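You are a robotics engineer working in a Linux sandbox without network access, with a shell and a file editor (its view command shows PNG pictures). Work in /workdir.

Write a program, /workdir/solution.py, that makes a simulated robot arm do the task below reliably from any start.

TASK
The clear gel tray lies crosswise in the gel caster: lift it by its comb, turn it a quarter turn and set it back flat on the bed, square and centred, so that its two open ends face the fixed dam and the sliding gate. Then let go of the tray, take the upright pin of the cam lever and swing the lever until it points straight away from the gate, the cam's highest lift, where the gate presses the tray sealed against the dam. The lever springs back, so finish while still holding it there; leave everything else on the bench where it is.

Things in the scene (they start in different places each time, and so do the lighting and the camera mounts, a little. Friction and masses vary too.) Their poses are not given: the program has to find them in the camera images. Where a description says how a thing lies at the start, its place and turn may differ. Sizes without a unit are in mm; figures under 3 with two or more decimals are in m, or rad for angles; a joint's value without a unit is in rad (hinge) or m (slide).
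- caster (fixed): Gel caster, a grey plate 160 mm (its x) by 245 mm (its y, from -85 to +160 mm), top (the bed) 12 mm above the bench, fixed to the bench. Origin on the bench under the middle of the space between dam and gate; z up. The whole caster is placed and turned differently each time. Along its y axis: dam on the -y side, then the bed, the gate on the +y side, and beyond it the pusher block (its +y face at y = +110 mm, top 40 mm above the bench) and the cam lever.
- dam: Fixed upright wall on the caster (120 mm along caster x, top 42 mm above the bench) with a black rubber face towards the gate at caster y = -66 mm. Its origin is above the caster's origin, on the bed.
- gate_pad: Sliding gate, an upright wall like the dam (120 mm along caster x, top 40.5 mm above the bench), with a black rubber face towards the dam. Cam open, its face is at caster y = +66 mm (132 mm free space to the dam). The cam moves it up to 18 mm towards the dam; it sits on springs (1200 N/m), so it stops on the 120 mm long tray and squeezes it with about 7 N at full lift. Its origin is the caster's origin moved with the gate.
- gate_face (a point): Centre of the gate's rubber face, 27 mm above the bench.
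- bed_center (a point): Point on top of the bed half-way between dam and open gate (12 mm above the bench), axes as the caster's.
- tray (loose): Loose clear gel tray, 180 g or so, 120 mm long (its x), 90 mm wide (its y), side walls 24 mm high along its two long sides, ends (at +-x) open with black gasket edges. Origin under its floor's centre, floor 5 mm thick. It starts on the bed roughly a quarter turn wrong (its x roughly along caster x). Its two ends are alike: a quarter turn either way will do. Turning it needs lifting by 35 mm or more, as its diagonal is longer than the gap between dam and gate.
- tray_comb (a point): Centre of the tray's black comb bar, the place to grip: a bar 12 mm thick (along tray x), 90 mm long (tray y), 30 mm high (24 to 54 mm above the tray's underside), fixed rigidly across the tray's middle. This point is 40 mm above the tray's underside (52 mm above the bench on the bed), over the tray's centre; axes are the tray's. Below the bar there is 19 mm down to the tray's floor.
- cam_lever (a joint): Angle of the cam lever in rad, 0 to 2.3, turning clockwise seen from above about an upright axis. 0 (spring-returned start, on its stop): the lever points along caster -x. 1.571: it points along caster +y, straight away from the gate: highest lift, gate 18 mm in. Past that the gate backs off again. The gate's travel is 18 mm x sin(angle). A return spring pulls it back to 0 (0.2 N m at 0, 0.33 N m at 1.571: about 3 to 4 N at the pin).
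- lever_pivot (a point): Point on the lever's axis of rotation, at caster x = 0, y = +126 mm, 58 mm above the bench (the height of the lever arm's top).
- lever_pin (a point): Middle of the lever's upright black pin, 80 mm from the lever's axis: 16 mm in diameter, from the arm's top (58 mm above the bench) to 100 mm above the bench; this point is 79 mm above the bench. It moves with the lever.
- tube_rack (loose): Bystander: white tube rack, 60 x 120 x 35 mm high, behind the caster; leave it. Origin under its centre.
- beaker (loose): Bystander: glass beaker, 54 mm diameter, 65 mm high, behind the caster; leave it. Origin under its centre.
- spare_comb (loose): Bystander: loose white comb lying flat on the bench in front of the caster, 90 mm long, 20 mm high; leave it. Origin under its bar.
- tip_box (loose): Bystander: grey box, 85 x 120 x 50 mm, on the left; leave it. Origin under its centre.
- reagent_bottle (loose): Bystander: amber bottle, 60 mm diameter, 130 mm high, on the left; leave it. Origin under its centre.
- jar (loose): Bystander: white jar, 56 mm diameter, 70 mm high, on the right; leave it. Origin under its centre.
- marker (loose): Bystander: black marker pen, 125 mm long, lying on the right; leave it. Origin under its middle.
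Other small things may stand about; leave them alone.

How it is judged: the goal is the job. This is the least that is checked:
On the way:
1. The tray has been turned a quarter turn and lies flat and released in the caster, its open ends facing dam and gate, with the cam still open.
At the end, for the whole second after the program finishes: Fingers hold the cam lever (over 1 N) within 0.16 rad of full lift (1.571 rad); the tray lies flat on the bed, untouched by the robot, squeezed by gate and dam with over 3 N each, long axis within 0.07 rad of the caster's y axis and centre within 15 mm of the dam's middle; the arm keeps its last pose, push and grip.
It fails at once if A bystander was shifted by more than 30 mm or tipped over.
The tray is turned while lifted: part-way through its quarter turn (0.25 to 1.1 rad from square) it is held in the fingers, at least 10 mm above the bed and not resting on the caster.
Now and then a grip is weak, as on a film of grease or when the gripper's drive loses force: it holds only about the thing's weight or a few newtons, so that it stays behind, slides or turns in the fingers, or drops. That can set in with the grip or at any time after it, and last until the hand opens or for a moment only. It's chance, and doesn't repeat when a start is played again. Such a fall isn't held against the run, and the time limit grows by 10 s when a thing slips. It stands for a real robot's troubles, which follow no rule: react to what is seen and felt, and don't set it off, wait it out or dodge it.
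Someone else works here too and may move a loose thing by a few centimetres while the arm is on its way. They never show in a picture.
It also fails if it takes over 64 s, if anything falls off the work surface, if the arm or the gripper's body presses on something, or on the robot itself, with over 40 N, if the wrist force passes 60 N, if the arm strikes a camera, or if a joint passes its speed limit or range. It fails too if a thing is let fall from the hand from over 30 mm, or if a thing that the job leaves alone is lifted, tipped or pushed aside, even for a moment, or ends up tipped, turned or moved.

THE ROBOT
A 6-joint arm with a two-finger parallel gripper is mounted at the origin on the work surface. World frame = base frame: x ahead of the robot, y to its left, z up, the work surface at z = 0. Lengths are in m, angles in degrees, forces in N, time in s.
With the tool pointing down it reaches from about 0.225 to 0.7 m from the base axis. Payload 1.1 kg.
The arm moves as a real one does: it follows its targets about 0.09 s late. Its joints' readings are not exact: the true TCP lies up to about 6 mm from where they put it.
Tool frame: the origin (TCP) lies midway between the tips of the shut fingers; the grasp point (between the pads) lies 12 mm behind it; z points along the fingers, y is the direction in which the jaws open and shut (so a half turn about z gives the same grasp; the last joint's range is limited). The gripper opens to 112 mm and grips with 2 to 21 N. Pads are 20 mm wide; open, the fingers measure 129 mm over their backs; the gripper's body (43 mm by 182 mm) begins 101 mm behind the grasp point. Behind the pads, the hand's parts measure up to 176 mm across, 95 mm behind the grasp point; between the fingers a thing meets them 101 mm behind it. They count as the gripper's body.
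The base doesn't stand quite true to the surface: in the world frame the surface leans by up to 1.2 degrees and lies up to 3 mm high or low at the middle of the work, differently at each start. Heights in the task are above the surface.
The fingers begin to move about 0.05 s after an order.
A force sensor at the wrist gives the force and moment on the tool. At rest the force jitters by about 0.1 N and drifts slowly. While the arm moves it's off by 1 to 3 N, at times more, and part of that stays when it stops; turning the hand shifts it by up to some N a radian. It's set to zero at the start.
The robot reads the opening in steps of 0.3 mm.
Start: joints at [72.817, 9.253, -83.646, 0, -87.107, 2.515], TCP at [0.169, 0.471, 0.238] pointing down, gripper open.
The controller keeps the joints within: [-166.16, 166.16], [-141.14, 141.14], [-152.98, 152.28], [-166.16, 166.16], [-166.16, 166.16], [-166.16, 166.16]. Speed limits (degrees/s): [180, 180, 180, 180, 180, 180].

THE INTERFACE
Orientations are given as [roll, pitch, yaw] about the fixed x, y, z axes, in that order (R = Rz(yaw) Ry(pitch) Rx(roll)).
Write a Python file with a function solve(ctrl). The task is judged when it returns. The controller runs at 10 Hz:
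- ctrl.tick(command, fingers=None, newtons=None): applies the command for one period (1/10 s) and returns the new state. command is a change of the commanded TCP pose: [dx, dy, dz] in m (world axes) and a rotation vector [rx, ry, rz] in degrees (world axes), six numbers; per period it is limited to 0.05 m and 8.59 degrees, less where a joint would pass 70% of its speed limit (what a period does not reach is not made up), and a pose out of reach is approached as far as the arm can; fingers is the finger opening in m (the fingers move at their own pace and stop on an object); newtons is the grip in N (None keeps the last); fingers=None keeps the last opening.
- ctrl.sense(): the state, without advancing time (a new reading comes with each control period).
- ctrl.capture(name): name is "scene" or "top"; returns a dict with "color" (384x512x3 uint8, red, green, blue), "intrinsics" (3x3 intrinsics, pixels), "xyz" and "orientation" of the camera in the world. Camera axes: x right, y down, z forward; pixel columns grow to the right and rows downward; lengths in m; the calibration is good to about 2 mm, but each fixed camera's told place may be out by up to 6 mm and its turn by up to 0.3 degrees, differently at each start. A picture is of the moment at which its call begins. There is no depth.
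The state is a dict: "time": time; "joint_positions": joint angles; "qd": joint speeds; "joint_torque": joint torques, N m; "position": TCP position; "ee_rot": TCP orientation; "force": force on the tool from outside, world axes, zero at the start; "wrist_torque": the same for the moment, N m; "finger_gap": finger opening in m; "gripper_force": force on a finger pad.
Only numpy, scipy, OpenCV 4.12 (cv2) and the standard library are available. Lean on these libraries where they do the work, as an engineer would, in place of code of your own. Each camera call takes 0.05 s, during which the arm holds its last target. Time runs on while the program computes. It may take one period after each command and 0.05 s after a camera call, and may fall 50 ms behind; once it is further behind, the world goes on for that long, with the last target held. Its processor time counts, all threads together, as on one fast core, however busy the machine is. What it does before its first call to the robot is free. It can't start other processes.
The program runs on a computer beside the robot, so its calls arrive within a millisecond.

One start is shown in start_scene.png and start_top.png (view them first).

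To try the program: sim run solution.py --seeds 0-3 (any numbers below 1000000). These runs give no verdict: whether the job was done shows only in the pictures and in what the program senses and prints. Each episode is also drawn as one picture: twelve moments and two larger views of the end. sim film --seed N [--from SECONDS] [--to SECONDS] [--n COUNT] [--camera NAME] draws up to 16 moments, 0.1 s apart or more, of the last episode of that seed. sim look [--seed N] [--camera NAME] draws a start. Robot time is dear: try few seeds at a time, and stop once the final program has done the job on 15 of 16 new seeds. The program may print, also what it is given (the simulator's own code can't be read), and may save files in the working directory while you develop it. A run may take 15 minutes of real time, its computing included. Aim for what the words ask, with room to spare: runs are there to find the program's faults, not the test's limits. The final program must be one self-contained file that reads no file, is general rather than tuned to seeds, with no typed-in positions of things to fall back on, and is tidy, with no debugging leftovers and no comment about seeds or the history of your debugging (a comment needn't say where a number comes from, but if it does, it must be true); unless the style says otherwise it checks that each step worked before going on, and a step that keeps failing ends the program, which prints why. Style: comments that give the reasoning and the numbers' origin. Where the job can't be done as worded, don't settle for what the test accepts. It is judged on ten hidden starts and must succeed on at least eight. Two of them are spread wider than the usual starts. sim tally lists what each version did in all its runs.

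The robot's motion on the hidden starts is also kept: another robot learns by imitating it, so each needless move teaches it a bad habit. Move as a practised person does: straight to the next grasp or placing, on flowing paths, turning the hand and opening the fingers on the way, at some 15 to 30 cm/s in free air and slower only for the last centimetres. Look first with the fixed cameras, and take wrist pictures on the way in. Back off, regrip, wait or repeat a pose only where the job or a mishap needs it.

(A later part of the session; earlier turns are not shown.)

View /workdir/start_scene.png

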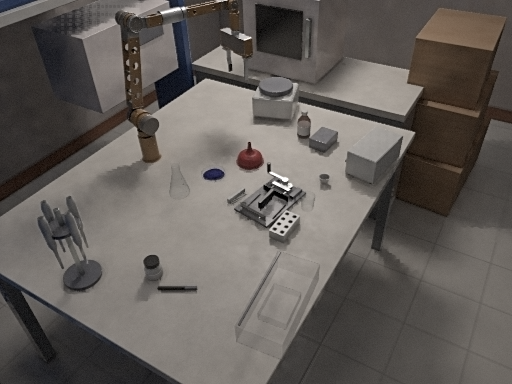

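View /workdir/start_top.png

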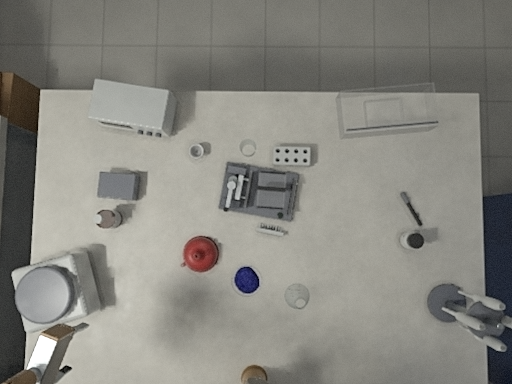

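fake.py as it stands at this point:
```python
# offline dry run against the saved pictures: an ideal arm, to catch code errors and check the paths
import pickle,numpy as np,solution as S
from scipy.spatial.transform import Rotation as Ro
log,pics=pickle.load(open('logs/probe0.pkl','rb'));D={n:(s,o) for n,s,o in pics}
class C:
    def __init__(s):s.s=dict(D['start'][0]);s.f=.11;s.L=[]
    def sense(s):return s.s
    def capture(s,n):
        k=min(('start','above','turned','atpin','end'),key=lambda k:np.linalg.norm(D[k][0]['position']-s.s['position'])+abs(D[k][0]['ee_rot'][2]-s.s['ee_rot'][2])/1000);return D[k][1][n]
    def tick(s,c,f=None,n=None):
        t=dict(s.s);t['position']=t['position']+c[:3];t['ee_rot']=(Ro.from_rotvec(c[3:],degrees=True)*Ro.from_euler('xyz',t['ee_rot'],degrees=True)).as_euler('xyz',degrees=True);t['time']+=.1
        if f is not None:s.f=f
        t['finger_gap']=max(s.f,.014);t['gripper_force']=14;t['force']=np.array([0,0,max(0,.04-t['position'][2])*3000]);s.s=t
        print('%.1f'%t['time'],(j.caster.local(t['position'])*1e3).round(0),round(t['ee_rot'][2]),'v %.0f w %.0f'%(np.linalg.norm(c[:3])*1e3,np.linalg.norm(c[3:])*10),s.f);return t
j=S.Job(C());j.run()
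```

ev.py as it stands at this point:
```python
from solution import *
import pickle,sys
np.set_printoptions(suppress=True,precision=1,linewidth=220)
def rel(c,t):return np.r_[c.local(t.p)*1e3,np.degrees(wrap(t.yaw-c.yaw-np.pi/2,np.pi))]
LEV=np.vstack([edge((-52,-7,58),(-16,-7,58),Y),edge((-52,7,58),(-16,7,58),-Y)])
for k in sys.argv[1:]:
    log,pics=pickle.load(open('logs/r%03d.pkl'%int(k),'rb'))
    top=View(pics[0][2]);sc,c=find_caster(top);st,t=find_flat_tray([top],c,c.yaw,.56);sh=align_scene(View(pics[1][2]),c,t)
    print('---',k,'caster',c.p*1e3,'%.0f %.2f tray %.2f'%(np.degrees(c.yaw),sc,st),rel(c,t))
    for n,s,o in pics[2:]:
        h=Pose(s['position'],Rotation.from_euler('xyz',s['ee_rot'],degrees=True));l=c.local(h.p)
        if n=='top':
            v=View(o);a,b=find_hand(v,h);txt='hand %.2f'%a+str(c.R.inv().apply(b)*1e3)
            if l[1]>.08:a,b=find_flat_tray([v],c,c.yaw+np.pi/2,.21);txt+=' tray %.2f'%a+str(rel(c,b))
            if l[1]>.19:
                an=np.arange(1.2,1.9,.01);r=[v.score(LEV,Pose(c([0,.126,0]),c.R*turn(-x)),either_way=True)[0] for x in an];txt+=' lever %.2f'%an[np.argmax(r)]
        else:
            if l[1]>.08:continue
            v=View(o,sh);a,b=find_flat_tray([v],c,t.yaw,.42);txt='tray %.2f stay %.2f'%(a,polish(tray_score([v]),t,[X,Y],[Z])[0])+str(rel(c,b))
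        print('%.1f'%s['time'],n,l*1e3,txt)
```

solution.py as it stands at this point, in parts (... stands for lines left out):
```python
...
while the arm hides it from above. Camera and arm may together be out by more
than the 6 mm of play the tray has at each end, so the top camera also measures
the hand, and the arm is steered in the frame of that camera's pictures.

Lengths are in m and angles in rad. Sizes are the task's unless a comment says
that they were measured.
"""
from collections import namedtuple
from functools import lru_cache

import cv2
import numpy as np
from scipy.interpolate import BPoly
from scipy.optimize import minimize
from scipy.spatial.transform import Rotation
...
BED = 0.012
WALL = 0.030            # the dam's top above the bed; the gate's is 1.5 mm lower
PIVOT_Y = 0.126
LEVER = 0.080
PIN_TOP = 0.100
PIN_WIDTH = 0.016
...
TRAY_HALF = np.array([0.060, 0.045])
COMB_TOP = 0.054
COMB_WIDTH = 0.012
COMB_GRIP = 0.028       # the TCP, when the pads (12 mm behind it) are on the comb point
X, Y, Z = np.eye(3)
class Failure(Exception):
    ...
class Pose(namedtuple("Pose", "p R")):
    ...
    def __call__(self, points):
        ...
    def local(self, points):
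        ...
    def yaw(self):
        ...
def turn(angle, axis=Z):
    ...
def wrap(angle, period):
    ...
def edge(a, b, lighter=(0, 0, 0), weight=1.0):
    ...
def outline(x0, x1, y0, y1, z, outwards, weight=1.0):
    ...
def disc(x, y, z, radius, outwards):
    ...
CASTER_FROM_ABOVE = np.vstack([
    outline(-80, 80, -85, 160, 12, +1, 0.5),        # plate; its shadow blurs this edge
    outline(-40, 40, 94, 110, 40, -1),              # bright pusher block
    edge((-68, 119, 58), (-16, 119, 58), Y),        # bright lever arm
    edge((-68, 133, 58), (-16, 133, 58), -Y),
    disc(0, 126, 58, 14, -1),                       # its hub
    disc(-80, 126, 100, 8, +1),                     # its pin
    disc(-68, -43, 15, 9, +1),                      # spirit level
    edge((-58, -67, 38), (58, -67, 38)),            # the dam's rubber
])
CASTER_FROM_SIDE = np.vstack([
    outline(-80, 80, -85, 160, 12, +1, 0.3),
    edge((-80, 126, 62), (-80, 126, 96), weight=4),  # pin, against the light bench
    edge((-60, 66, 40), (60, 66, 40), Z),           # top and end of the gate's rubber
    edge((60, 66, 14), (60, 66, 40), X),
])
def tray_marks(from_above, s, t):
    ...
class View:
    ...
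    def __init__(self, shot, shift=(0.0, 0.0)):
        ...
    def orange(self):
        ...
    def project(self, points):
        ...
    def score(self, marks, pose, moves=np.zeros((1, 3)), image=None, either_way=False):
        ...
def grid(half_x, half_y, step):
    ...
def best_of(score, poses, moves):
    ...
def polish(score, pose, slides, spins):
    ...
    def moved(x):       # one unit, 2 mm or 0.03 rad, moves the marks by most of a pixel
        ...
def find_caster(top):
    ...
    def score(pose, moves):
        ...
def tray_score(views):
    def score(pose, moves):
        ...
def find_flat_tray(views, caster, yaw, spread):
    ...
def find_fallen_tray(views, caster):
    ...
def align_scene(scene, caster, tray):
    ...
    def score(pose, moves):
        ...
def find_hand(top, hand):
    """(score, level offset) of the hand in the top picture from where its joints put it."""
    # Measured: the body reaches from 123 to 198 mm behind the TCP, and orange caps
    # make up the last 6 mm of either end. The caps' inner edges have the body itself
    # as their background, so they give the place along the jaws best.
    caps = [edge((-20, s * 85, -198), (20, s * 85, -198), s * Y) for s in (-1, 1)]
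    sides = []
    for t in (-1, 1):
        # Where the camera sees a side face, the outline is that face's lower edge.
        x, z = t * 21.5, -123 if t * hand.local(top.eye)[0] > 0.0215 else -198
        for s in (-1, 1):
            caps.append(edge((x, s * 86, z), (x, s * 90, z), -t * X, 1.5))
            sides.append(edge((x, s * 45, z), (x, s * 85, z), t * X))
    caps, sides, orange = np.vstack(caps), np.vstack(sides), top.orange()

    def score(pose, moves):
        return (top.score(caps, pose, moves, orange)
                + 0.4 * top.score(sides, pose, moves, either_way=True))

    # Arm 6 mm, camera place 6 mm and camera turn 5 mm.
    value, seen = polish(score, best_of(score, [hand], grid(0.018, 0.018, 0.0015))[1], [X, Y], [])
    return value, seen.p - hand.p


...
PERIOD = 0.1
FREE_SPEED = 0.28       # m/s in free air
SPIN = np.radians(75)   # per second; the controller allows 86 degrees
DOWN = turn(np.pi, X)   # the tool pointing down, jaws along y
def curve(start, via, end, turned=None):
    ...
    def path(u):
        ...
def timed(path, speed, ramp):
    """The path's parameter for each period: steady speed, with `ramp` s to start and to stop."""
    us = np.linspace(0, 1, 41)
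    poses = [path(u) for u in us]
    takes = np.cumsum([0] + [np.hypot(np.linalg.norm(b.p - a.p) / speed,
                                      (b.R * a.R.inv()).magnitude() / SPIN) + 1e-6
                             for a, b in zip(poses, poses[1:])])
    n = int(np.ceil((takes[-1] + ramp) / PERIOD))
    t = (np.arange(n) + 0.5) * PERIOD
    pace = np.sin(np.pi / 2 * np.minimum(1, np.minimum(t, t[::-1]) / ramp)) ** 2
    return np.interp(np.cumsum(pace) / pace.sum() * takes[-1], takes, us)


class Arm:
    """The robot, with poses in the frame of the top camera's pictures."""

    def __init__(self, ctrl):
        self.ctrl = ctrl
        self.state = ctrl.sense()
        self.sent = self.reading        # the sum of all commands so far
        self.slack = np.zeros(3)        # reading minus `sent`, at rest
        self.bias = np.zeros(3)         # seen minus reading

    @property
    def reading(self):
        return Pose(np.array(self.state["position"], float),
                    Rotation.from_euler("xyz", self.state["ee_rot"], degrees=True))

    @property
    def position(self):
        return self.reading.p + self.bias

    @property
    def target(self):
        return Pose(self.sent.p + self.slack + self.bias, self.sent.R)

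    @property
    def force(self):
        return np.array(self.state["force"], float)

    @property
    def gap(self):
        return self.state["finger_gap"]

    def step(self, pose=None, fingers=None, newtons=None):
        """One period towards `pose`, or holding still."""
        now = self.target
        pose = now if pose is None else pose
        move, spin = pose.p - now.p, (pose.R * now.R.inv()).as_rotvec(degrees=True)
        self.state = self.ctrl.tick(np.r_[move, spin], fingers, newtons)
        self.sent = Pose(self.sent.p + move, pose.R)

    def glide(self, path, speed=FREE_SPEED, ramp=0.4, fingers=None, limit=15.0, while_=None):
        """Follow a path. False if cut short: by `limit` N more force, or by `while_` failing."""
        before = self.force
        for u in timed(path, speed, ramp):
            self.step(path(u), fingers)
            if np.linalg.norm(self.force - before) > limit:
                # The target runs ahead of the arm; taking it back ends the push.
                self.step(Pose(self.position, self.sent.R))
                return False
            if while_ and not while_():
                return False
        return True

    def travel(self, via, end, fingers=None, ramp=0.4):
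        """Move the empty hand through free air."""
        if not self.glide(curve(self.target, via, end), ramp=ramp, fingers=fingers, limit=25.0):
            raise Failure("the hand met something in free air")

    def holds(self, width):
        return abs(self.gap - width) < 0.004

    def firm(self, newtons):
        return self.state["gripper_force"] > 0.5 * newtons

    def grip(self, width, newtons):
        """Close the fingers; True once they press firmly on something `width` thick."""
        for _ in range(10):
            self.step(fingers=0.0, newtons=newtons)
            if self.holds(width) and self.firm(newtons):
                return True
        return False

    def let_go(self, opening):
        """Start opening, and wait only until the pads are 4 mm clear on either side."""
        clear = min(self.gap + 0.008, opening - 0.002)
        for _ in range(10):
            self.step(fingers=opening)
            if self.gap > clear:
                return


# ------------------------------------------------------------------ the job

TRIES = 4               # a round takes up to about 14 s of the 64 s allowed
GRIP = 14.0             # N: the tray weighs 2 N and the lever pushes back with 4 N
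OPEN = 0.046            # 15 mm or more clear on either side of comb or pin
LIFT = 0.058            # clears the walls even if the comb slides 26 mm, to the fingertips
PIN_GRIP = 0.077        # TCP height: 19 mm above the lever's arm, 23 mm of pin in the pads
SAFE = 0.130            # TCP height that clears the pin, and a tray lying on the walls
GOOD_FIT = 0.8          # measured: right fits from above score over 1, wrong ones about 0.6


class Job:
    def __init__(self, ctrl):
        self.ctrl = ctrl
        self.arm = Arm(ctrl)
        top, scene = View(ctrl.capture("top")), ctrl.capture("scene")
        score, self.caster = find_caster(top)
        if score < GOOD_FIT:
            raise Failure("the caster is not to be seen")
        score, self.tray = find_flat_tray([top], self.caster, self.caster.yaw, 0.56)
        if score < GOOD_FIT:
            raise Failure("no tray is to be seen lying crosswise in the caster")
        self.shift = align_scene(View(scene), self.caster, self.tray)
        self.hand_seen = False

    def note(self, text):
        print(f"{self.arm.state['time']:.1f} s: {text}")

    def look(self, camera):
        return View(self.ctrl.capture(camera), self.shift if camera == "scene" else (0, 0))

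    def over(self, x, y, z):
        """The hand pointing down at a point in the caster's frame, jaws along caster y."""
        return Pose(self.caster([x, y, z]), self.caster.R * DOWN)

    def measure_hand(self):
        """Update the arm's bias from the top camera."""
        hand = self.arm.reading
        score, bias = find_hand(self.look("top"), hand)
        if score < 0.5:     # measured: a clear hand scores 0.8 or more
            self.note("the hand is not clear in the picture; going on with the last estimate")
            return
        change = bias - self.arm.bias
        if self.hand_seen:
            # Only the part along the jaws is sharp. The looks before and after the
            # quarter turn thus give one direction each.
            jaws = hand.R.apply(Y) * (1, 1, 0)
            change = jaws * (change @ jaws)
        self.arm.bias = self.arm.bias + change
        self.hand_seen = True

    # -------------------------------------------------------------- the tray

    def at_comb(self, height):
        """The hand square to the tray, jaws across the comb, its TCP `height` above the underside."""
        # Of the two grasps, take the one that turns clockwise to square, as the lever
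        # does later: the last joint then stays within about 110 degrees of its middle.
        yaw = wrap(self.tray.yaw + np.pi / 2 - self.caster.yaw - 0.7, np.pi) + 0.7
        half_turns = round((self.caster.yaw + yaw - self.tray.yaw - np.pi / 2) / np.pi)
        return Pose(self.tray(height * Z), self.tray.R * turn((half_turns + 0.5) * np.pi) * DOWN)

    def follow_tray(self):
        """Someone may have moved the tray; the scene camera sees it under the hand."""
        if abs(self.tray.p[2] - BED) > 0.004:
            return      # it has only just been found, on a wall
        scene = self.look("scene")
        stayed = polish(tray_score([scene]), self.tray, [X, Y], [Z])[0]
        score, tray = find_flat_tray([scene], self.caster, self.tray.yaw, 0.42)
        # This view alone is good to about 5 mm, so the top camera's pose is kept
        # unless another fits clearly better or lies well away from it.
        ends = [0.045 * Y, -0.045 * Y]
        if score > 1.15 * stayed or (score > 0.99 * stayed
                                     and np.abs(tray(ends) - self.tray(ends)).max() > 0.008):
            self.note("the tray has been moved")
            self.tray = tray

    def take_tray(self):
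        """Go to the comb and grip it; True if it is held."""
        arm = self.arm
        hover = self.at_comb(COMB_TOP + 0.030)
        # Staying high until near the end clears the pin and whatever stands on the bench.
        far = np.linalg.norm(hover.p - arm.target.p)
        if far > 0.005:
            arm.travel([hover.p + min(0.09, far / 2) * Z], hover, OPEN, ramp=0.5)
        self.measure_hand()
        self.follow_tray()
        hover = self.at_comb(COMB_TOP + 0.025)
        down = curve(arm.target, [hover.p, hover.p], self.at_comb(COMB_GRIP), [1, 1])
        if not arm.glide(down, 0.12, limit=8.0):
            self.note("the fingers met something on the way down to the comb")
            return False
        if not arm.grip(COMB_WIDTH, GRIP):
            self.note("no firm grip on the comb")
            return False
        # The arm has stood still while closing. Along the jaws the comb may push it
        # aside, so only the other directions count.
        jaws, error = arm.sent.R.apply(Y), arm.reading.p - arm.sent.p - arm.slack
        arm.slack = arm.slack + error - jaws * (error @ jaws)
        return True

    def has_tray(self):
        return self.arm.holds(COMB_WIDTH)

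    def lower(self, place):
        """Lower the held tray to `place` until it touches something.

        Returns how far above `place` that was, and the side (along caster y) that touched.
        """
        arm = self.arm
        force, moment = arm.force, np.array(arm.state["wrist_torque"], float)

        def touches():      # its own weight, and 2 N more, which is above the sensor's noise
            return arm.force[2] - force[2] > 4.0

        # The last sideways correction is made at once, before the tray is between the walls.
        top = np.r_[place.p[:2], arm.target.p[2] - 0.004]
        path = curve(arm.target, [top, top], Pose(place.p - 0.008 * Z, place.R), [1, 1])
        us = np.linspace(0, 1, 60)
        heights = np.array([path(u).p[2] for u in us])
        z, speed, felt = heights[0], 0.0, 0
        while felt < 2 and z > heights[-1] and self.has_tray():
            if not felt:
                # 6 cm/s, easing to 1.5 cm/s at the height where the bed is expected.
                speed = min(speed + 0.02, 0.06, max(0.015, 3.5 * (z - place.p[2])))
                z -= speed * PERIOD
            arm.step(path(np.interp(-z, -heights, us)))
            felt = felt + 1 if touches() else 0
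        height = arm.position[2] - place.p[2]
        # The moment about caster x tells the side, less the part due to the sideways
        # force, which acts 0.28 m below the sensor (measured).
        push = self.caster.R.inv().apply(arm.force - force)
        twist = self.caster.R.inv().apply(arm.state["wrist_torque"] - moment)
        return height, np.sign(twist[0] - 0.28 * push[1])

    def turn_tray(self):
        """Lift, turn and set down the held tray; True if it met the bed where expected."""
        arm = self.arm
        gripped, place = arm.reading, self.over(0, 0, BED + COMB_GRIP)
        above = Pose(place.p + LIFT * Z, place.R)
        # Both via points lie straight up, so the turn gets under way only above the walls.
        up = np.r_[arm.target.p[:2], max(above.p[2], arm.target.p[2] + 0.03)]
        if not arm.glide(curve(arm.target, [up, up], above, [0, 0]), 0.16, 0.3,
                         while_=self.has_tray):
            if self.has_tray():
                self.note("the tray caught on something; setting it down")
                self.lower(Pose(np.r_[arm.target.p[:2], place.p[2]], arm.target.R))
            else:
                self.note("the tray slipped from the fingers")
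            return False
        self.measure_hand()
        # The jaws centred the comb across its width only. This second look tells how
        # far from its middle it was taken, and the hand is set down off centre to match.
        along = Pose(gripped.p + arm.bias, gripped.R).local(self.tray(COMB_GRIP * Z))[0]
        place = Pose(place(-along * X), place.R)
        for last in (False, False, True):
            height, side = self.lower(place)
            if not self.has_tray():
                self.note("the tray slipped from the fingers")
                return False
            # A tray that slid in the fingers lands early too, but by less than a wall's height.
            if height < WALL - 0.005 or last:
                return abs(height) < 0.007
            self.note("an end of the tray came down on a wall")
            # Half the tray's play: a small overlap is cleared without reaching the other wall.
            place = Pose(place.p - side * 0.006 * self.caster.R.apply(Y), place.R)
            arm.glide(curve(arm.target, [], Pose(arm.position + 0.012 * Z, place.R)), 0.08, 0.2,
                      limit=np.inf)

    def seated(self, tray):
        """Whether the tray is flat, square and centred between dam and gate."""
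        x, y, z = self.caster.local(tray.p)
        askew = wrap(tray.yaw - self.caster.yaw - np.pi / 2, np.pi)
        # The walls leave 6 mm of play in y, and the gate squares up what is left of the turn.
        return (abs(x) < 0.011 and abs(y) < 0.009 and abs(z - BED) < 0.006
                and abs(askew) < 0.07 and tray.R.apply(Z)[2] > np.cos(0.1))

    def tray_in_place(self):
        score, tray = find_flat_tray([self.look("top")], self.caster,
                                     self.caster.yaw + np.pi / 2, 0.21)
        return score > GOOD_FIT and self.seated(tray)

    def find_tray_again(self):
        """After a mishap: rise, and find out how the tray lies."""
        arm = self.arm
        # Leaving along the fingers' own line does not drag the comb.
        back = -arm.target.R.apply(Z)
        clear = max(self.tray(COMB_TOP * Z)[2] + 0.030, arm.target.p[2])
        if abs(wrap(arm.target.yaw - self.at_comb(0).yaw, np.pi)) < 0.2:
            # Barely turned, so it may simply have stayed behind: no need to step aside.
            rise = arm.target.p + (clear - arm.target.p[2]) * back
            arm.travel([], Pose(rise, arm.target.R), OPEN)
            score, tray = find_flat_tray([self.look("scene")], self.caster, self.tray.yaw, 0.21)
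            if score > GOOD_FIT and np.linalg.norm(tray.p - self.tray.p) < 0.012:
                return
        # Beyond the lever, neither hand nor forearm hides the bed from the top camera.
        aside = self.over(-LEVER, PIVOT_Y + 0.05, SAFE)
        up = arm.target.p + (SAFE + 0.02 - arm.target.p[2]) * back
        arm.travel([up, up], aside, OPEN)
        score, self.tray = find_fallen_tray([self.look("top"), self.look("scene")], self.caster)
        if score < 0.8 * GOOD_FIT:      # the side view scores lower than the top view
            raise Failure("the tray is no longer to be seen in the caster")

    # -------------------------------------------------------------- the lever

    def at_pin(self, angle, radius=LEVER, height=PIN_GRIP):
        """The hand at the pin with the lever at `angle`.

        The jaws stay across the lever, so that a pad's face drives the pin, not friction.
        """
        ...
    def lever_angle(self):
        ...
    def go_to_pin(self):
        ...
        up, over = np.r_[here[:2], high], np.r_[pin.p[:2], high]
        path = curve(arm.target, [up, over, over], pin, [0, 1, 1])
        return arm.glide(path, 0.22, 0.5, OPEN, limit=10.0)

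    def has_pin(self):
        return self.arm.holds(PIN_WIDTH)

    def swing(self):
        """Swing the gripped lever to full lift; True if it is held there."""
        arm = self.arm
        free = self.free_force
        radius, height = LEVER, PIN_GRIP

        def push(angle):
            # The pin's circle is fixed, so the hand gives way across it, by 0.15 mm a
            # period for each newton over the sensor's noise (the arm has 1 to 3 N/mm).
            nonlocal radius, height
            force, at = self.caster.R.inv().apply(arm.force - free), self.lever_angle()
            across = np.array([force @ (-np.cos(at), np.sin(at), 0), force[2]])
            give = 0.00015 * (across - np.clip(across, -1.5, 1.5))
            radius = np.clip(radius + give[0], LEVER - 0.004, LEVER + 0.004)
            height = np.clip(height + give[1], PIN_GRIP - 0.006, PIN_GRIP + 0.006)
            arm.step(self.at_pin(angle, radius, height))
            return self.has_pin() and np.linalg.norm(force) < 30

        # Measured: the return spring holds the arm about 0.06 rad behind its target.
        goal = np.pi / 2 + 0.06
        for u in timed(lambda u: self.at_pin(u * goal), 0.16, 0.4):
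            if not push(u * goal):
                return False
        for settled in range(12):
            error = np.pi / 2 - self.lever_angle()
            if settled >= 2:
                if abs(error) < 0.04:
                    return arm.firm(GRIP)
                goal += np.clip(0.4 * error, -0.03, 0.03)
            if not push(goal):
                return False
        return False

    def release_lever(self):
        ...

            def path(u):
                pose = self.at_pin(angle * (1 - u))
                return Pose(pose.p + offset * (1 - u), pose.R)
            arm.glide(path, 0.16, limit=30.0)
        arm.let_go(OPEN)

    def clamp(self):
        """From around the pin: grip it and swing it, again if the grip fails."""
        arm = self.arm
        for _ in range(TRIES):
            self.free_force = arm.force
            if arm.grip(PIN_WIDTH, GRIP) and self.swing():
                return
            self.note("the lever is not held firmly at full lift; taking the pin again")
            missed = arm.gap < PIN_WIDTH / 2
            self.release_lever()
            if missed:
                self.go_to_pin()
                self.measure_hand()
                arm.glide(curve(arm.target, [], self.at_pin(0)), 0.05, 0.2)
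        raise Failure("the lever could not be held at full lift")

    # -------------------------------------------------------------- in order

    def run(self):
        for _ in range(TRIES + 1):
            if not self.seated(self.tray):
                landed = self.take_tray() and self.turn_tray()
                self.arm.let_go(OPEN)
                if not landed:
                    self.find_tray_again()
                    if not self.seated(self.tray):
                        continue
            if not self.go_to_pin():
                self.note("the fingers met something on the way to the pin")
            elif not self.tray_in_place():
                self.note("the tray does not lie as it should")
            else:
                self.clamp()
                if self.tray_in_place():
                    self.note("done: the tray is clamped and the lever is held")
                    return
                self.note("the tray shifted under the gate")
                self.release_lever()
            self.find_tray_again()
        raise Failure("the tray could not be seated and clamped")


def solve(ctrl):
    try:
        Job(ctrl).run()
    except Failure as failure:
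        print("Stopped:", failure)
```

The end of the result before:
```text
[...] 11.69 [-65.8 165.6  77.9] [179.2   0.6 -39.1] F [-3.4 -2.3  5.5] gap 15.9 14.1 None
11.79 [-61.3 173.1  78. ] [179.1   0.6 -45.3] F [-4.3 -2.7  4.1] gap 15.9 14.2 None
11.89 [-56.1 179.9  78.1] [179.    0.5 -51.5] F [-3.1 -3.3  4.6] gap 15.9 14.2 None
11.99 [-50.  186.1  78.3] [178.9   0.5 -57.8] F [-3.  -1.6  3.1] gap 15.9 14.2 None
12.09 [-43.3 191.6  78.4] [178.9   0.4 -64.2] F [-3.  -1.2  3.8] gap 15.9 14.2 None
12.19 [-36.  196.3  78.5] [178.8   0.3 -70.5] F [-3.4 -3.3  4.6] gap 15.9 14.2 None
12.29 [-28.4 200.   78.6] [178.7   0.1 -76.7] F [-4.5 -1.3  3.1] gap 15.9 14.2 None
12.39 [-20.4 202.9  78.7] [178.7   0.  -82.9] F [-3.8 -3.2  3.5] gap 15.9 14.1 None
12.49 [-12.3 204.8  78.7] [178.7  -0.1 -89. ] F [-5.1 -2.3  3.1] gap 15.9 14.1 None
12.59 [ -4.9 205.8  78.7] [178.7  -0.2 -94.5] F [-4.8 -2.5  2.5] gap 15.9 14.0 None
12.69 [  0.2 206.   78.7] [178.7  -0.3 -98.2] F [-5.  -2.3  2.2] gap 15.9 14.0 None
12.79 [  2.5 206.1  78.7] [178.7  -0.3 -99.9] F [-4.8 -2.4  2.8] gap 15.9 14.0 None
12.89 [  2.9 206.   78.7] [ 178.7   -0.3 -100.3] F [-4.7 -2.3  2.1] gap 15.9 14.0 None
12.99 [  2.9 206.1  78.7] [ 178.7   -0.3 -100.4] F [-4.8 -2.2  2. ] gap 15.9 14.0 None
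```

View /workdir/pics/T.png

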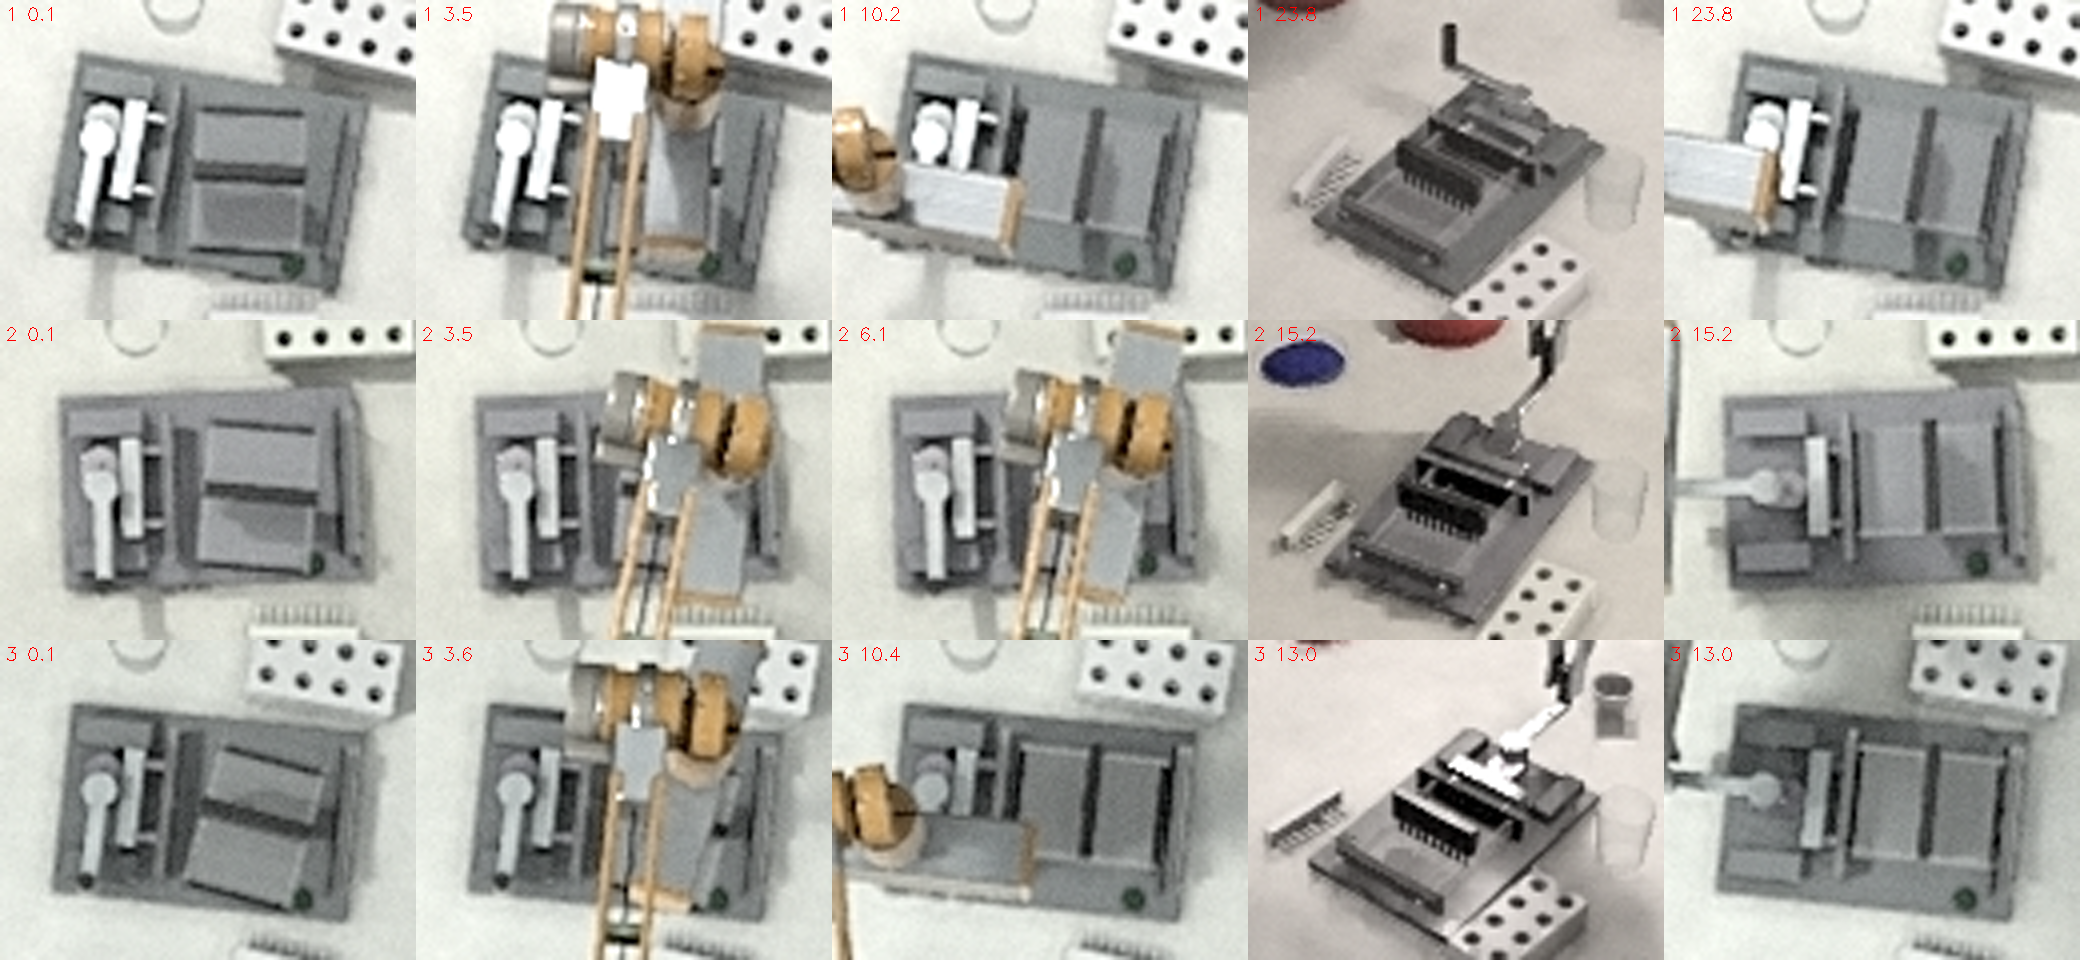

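```bash
cd /workdir; python3 - <<'E'
s=open('solution.py').read()
def rep(a,b):
    global s
    assert s.count(a)==1,a
    s=s.replace(a,b)
rep('''    # Measured: the body reaches from 123 to 198 mm behind the TCP, and orange caps
    # make up the last 6 mm of either end. The caps' inner edges have the body itself
    # as their background, so they give the place along the jaws best.
    caps = [edge((-20, s * 85, -198), (20, s * 85, -198), s * Y) for s in (-1, 1)]''',
'''    # The body begins 113 mm behind the TCP. Measured: its back is at 185 mm, and orange
    # caps begin 84 mm from its middle. The caps' inner edges have the body itself as
    # their background, so they give the place along the jaws best.
    caps = [edge((-20, s * 84, -185), (20, s * 84, -185), s * Y) for s in (-1, 1)]''')
rep("-123 if t * hand.local(top.eye)[0] > 0.0215 else -198","-113 if t * hand.local(top.eye)[0] > 0.0215 else -185")
rep("caps.append(edge((x, s * 86, z), (x, s * 90, z), -t * X, 1.5))","caps.append(edge((x, s * 85, -185), (x, s * 90, -185), -t * X, 1.5))")
rep("x, z = t * 21.5, -113","x = t * 21.5\n        z = -113")
rep("from collections import namedtuple","from collections import deque, namedtuple")
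rep('''        self.bias = np.zeros(3)         # seen minus reading
''','''        self.bias = np.zeros(3)         # seen minus reading
        self.forces = deque([self.force], maxlen=5)
''')
rep('''        self.sent = Pose(self.sent.p + move, pose.R)
''','''        self.sent = Pose(self.sent.p + move, pose.R)
        self.forces.append(self.force)
''')
rep('''        force, moment = arm.force, np.array(arm.state["wrist_torque"], float)
''','''        # Single readings are off by a newton or two while the arm moves.
        force, moment = np.median(arm.forces, axis=0), np.array(arm.state["wrist_torque"], float)
''')
rep('''    def let_go(self, opening):
        """Start opening, and wait only until the pads are 4 mm clear on either side."""
        clear = min(self.gap + 0.008, opening - 0.002)
        for _ in range(10):
            self.step(fingers=opening)
''','''    def let_go(self, opening):
        """Start opening, and wait only until the pads are 4 mm clear on either side."""
        clear = min(self.gap + 0.008, opening - 0.002)
        # Ending any push downwards keeps the hand from sinking as it opens.
        p, R = self.target
        rest = Pose(np.r_[p[:2], max(p[2], self.position[2])], R)
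        for _ in range(10):
            self.step(rest, opening)
''')
rep('''TRIES = 4               # a round takes up to about 14 s of the 64 s allowed''','''TRIES = 5               # a round with a mishap takes about 10 s of the 64 s allowed''')
rep('''GOOD_FIT = 0.8          # measured: right fits from above score over 1, wrong ones about 0.6''',
'''MIN_FIT = 0.6           # measured: caster and tray score over 1 in a clear top picture''')
rep('''        top, scene = View(ctrl.capture("top")), ctrl.capture("scene")
        score, self.caster = find_caster(top)
        if score < GOOD_FIT:''','''        top, shot = View(ctrl.capture("top")), ctrl.capture("scene")
        score, self.caster = find_caster(top)
        if score < MIN_FIT:''')
rep('''        if score < GOOD_FIT:
            raise Failure("no tray is to be seen lying crosswise in the caster")
        self.shift = align_scene(View(scene), self.caster, self.tray)
''','''        if score < MIN_FIT:
            raise Failure("no tray is to be seen lying crosswise in the caster")
        self.shift = align_scene(View(shot), self.caster, self.tray)
        # Glare changes the tray's contrast from one start to the next, so later fits
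        # are judged against these first ones, made with nothing in the way.
        self.side_fit = polish(tray_score([View(shot, self.shift)]), self.tray, [X, Y], [Z])[0]
        self.both_fit = (score + self.side_fit) / 2
''')
rep('''    def over(self''','''    def look_with_both(self):
        return [self.look("top"), self.look("scene")]

    def over(self''')
rep('''        ends = [0.045 * Y, -0.045 * Y]
        if score > 1.15 * stayed or (score > 0.99 * stayed
                                     and np.abs(tray(ends) - self.tray(ends)).max() > 0.008):
''','''        ends = [0.045 * Y, -0.045 * Y]
        away = np.abs(tray(ends) - self.tray(ends)).max() > 0.008
        if score > max(0.65 * self.side_fit, (0.99 if away else 1.15) * stayed):
''')
rep('''True if it met the bed where expected''','''True if it came down on the bed''')
a=s.index("            # A tray that slid in the fingers lands"); b=s.index("    def seated")
s=s[:a]+'''            # A tray that slid in the fingers lands early too, but the walls are higher.
            if height < 0.7 * WALL:
                return True
            self.note("an end of the tray came down on a wall")
            if last:
                return False
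            # So the hand is further that way than it seemed. A shift by half the tray's
            # play clears a small overlap without reaching the other wall.
            arm.bias = arm.bias + side * 0.006 * self.caster.R.apply(Y)
            off = Pose(np.r_[arm.target.p[:2], arm.position[2] + 0.012], place.R)
            arm.glide(curve(arm.target, [], off), 0.08, 0.2, limit=np.inf)

'''+s[b:]
rep('''        # The walls leave 6 mm of play in y, and the gate squares up what is left of the turn.
        return (abs(x) < 0.011 and abs(y) < 0.009''','''        # The task allows 15 mm and 0.07 rad; against the dam, the tray is 6 mm off in y.
        return (abs(x) < 0.011 and abs(y) < 0.011''')
a=s.index("    def tray_in_place"); b=s.index("    # -------------------------------------------------------------- the lever")
s=s[:a]+'''    def tray_in_place(self):
        """A quick look from the lever. The hand and the walls hide part of the tray from there."""
        score, tray = find_flat_tray(self.look_with_both(), self.caster,
                                     self.caster.yaw + np.pi / 2, 0.14)
        return score > 0.5 * self.both_fit and self.seated(tray)

    def tray_stayed(self):
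        """After a failed grip: if the hand has barely turned, the tray may lie as it did."""
        arm, hover = self.arm, self.at_comb(COMB_TOP + 0.030)
        if abs(self.tray.p[2] - BED) > 0.004 or abs(wrap(arm.target.yaw - hover.yaw, np.pi)) > 0.2:
            return False
        arm.travel([], hover, OPEN, ramp=0.2)
        score, tray = find_flat_tray([self.look("scene")], self.caster, self.tray.yaw, 0.21)
        return score > 0.75 * self.side_fit and np.linalg.norm(tray.p - self.tray.p) < 0.012

    def find_tray_again(self):
        """Step aside, and find out with both cameras how the tray lies."""
        arm = self.arm
        # Beyond the lever, neither hand nor forearm hides the bed from the top camera.
        aside = self.over(-LEVER, PIVOT_Y + 0.05, SAFE)
        # Leaving along the fingers' own line does not drag the comb.
        up = arm.target.p - (SAFE + 0.02 - arm.target.p[2]) * arm.target.R.apply(Z)
        arm.travel([up, up], aside, OPEN, turned=[0, 0.5])
        score, self.tray = find_fallen_tray(self.look_with_both(), self.caster)
        if score < 0.5 * self.both_fit:
            raise Failure("the tray is no longer to be seen in the caster")

'''+s[b:]
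rep('''    def travel(self, via, end, fingers=None, ramp=0.4):''','''    def travel(self, via, end, fingers, ramp=0.4, turned=None):''')
rep("if not self.glide(curve(self.target, via, end), ramp=ramp, fingers=fingers, limit=25.0):","if not self.glide(curve(self.target, via, end, turned), FREE_SPEED, ramp, fingers, 25.0):")
rep('''    def swing(self):
        """Swing the gripped lever to full lift; True if it is held there."""
        arm = self.arm
        free = self.free_force
''','''    def swing(self, free):
        """Swing the gripped lever to full lift; `free` is the force read before gripping."""
        arm = self.arm
''')
rep("                    return arm.firm(GRIP)\n","                    return True\n")
a=s.index("    def clamp(self)"); b=s.index("def solve")
s=s[:a]+'''    def clamp(self):
        """From around the pin, bring the lever to full lift; True if the tray is then in place."""
        arm = self.arm
        for _ in range(TRIES):
            free = arm.force
            if arm.grip(PIN_WIDTH, GRIP) and self.swing(free):
                in_place = self.tray_in_place()
                arm.step()      # for a fresh reading of the grip
                if self.has_pin() and arm.firm(GRIP):
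                    return in_place
            self.note("the pin is not held firmly; taking it again")
            lost = arm.gap < PIN_WIDTH / 2
            self.release_lever()
            if lost and not self.go_to_pin():
                break
        raise Failure("the lever could not be held at full lift")

    # -------------------------------------------------------------- in order

    def run(self):
        for _ in range(TRIES):
            # True only after a mishap, when a clear look has found the tray in its place.
            seen_seated = self.seated(self.tray)
            if not seen_seated:
                landed = self.take_tray() and self.turn_tray()
                self.arm.let_go(OPEN)
                if not landed:
                    if not self.tray_stayed():
                        self.find_tray_again()
                    continue
            if not self.go_to_pin():
                self.note("the fingers met something on the way to the pin")
            elif not (seen_seated or self.tray_in_place()):
                self.note("the tray does not lie as it should")
            elif self.clamp():
                self.note("done: the tray is clamped and the lever is held")
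                return
            else:
                self.note("the tray is out of place under the gate")
                self.release_lever()
            self.find_tray_again()
        raise Failure("the tray could not be seated and clamped")


'''+s[b:]
open('solution.py','w').write(s)
E
python3 fake.py | tail -1; python3 ev.py 1 2 3 | grep -E "top" | head -30
cat > mk.py <<'E'
import sys
F={
'drop45':'''
def FAULT(s,c,f,n):
    j=s.job;r=j.arm.reading;k=getattr(s,'k',0)
    if k==0 and j.arm.gap<.014 and abs(S.wrap(r.yaw-j.caster.yaw,6.283))<ANG:s.k=k=1
    if 1<=k<=3:s.k+=1;return c,(.0155 if k<3 else 0.),n
    return c,f,n
ANG=%s''',
'wall':'''
_f=S.find_hand
def fh(t,h):
    a,b=_f(t,h);return a,b+np.array([0,%s,0])*(abs(h.yaw)<.6)
S.find_hand=fh
_i=S.Job.__init__
def init(s,c):
    _i(s,c);s.tray=S.Pose(s.tray.p+s.caster.R.apply([.028,-.01,0]),S.turn(.1)*s.tray.R)
S.Job.__init__=init
def FAULT(s,c,f,n):
    j=s.job;k=getattr(s,'k',0)
    if k==0 and j.arm.gap<.018 and j.caster.local(j.arm.position)[1]>.18:s.k=k=1
    if 1<=k and f is not None and f>.03:s.k=-1
    if s.__dict__.get('k',0)==1:return c,f,2.
    return c,f,n
'''}
open('f.py','w').write(open('dev.py').read()+F[sys.argv[1]]%sys.argv[2])
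E
python3 mk.py drop45 1.0; sim run f.py --seeds 20; python3 mk.py drop45 0.4; sim run f.py --seeds 21; python3 mk.py wall 0.009; sim run f.py --seeds 22; python3 ev.py 4 5 6
```

```text
12.2 s: done: the tray is clamped and the lever is held
3.5 top [-4.4  0.  99.2] hand 1.06[-0.  -6.6  0. ]
6.8 top [  2.8   7.8 100. ] hand 0.93[-1.4 -5.6  0. ]
10.2 top [-77.7 132.8  79.3] hand 0.88[-1.2 -9.5  0. ] tray 0.76[ 4.4 -2.1 12.   0.2]
11.0 top [-78.5 179.4 129.4] hand 1.19[-0.3 -5.9  0. ] tray 0.73[ 4.7 -2.8 12.   0.4]
12.8 top [-76.6 129.7  79.1] hand 0.86[-1.8 -9.4  0. ] tray 0.75[ 4.1 -2.3 12.   0.4]
14.2 top [-78.7 181.9 130.7] hand 1.18[-0.  -6.2  0. ] tray 0.76[ 4.1 -2.2 12.   0.5]
16.0 top [-76.6 129.7  79.1] hand 0.88[-2.7 -9.6  0. ] tray 0.75[ 3.8 -3.  12.   0.9]
17.4 top [-78.7 181.9 130.7] hand 1.17[-0.1 -6.2  0. ] tray 0.77[ 4.  -2.  12.   0.4]
19.2 top [-76.6 129.7  79.1] hand 0.86[-2.2 -9.4  0. ] tray 0.75[ 3.6 -3.2 12.   1. ]
20.6 top [-78.7 181.9 130.7] hand 1.17[-0.1 -6.1  0. ] tray 0.78[ 4.2 -1.6 12.   0. ]
22.4 top [-76.6 129.7  79.2] hand 0.87[-2.1 -9.5  0. ] tray 0.76[ 3.7 -2.2 12.   0.4]
23.8 top [-78.7 181.9 130.7] hand 1.19[ 0. -6.  0.] tray 0.73[ 4.2 -2.9 12.   0.2]
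23.8 top [-78.7 181.9 130.7] hand 1.16[-0.1 -8.   0. ] tray 0.79[ 3.9 -2.  12.   0.6]
3.5 top [-10.7  -3.6  99.9] hand 1.06[ 0.4 -5.8  0. ]
6.1 top [-8.4  3.7 95.5] hand 1.12[ 0.3 -7.3  0. ]
9.3 top [ 1.7  6.8 99.4] hand 1.09[-0.1 -5.7  0. ]
12.7 top [-77.  132.2  80.2] hand 0.68[-0.5 -4.7  0. ] tray 1.16[ 5.1 -2.5 12.  -1.3]
15.2 top [  1.7 211.7  79.5] hand 1.20[ 2.4 -5.8  0. ] tray 1.38[ 4.1 -7.5 12.  -0.1] lever 1.64
15.2 top [  1.7 211.7  79.5] hand 1.19[ 2.2 -5.8  0. ] tray 1.38[ 4.  -7.5 12.  -0.1] lever 1.64
3.6 top [-10.5  -4.4  98. ] hand 1.14[-0.7 -5.1  0. ]
6.7 top [  4.9   2.5 100.4] hand 1.03[-1.3 -4.8  0. ]
10.4 top [-74.9 132.1  80.1] hand 0.64[  9.8 -18.4   0. ] tray 1.07[ 4.2 -0.3 12.  -0.5]
13.0 top [  2.9 206.1  78.7] hand 1.25[ 1.  -4.4  0. ] tray 1.60[ 4.6 -5.9 12.  -0.3] lever 1.61
13.0 top [  2.9 206.1  78.7] hand 1.24[ 1.  -4.3  0. ] tray 1.60[ 4.8 -5.9 12.  -0.3] lever 1.61
seed 20: ran (20.28 s, 0.78 s of it while the program computed)
  peaks (forces smoothed over 0.04 s; joint_speed as a share of its limit): {'wrist_N': 7.99, 'joint_speed': 0.45}
  printed:
    6.3 s: the tray slipped from the fingers
    18.9 s: done: the tray is clamped and the lever is held
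    log 4 bias [-1.1 -8.6  0. ] slack [0.6 1.  0.4] angle 1.581 F [-3.8 -1.1 -2.9]
seed 20 drawn, picture: /workdir/pics/film_17_20.png
1 run
seed 21: ran (19.9 s, 0.7 s of it while the program computed)
  peaks (forces smoothed over 0.04 s; joint_speed as a share of its limit): {'wrist_N': 11.53, 'joint_speed': 0.41}
  printed:
    6.3 s: the tray slipped from the fingers
    18.5 s: done: the tray is clamped and the lever is held
    log 5 bias [4.2 1.8 0. ] slack [3.  2.2 3.1] angle 1.595 F [-2.7  1.2 -3.3]
seed 21 drawn, picture: /workdir/pics/film_18_21.png
1 run
seed 22: ran (45.47 s, 3.12 s of it while the program computed)
  peaks (forces smoothed over 0.04 s; joint_speed as a share of its limit): {'wrist_N': 9.03, 'joint_speed': 0.55}
  printed:
    3.7 s: the tray has been moved
    8.2 s: an end of the tray came down on a wall
    13.7 s: the pin is not held firmly; taking it again
    17.9 s: the tray is out of place under the gate
    24.7 s: no firm grip on the comb
    30.3 s: no firm grip on the comb
    36.0 s: no firm grip on the comb
    41.7 s: no firm grip on the comb
    Stopped the tray could not be seated and clamped
    log 6 bias [-3.1  1.9  0. ] slack [ 0.6 -2.9  2.2] angle 0.600 F [-0.2  0.8 -0.1]
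seed 22 drawn, picture: /workdir/pics/film_19_22.png
1 run
--- 4 caster [ 552.4 -106.8    0. ] 2 1.56 tray 1.30 [ -4.3  -4.8  12.  -81. ]
3.4 top [-3.6 -5.4 99.5] hand 1.05[-2.3 -8.6  0. ]
3.4 scene [-3.6 -5.4 99.5] tray 1.07 stay 1.07[ -5.9  -1.8  12.  -81. ]
7.8 top [-76.1 186.5 133. ] hand 0.90[ 0.1 -7.3  0. ] tray 0.39[ 27.2 -10.4  12.   -1.4]
10.1 top [ -1.4   8.8 127.8] hand 1.15[-0.  -8.6  0. ]
12.4 top [-0.9 10.8 97. ] hand 1.03[-1.  -8.6  0. ]
16.1 top [-78.1 134.2  79.8] hand 0.95[-1.9 -6.5  0. ] tray 1.07[ 0.   2.5 12.  -0.4]
18.7 top [  1.1 213.4  77. ] hand 1.05[ 0.3 -6.6  0. ] tray 1.20[-0.2 -7.9 12.  -0.7] lever 1.56
18.9 top [  2.2 213.4  77. ] hand 1.07[-0.2 -6.5  0. ] tray 1.20[-0.2 -7.9 12.  -0.6] lever 1.58
--- 5 caster [549.1  -7.4   0. ] -13 1.34 tray 1.21 [ 3.9  4.3 12.  82.6]
3.0 top [  6.9   5.3 101.7] hand 0.94[3.7 3.9 0. ]
3.0 scene [  6.9   5.3 101.7] tray 1.04 stay 1.05[ 5.1  8.3 12.  78.1]
6.1 top [  0.2  -3.2 100.1] hand 0.97[2.6 2.1 0. ]
7.8 top [-82.9 174.  131.3] hand 0.95[3.7 5.4 0. ] tray 0.76[12.9 -4.4 12.  -1.5]
9.8 top [12.  -9.1 98.2] hand 0.89[3.1 1.9 0. ]
9.8 scene [12.  -9.1 98.2] tray 0.60 stay 0.56[-12.6  19.5  12.  -76.7]
12.1 top [ -1.6  -2.  100. ] hand 0.94[3.1 2.7 0. ]
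15.7 top [-84.3 125.4  79.5] hand 0.92[4.9 4.9 0. ] tray 0.81[ 1.7  0.7 12.  -0.7]
18.3 top [ -2.1 203.5  75.2] hand 1.04[6.3 5.5 0. ] tray 1.17[ 2.7 -6.1 12.   0.2] lever 1.59
18.5 top [ -1.7 203.4  75.3] hand 1.00[6.5 5.6 0. ] tray 1.19[ 2.8 -6.2 12.   0.5] lever 1.61
--- 6 caster [ 624.4 -120.6    0. ] 5 1.50 tray 1.39 [  0.5   3.4  12.  -82.7]
3.7 top [ 29.5 -10.7  99.4] hand 1.17[-2.8 -6.3  0. ]
3.7 scene [ 29.5 -10.7  99.4] tray 0.73 stay 0.73[ -0.2   2.9  12.  -81.5]
7.2 top [ 2.7  9.3 95.2] hand 1.09[-4.2 -6.3  0. ]
11.9 top [-74.6 133.2  80.1] hand 0.77[-3.8 -3.8  0. ] tray 1.02[10.2 -1.  12.  -1.7]
17.6 top [  5.3 212.6  75.1] hand 1.24[-0.1 -5.2  0. ] tray 1.29[11.7 -7.3 12.   0.6] lever 1.70
20.8 top [-74.9 182.3 133.4] hand 0.60[  0.9 -13.5   0. ] tray 0.94[11.9 -5.8 12.  -0.6]
22.8 top [ 13.2  -0.4 127.2] hand 1.19[-3.5 -6.1  0. ]
26.3 top [-74.3 175.5 130.2] hand 0.56[-2.2 -4.8  0. ] tray 0.91[11.8 -6.7 12.   0.5]
28.4 top [ 13.9  -6.5 127.9] hand 1.21[-3.3 -6.7  0. ]
31.9 top [-74.2 176.5 130.2] hand 0.55[-2.6 -4.9  0. ] tray 0.91[12.1 -6.8 12.   1.1]
34.1 top [ 13.6  -6.  127.9] hand 1.19[-3.3 -6.4  0. ]
37.6 top [-74.3 176.2 130.2] hand 0.57[-2.7 -4.5  0. ] tray 0.92[11.6 -6.5 12.  -0.1]
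39.8 top [ 13.3  -6.3 127.9] hand 1.19[-2.8 -6.8  0. ]
43.3 top [-74.3 176.6 130.2] hand 0.56[-2.6 -4.6  0. ] tray 0.93[12.  -6.6 12.   0. ]
43.3 top [-74.3 176.6 130.2] hand 0.56[-3.7 -6.2  0. ] tray 0.98[12.  -6.1 12.  -0.4]
```

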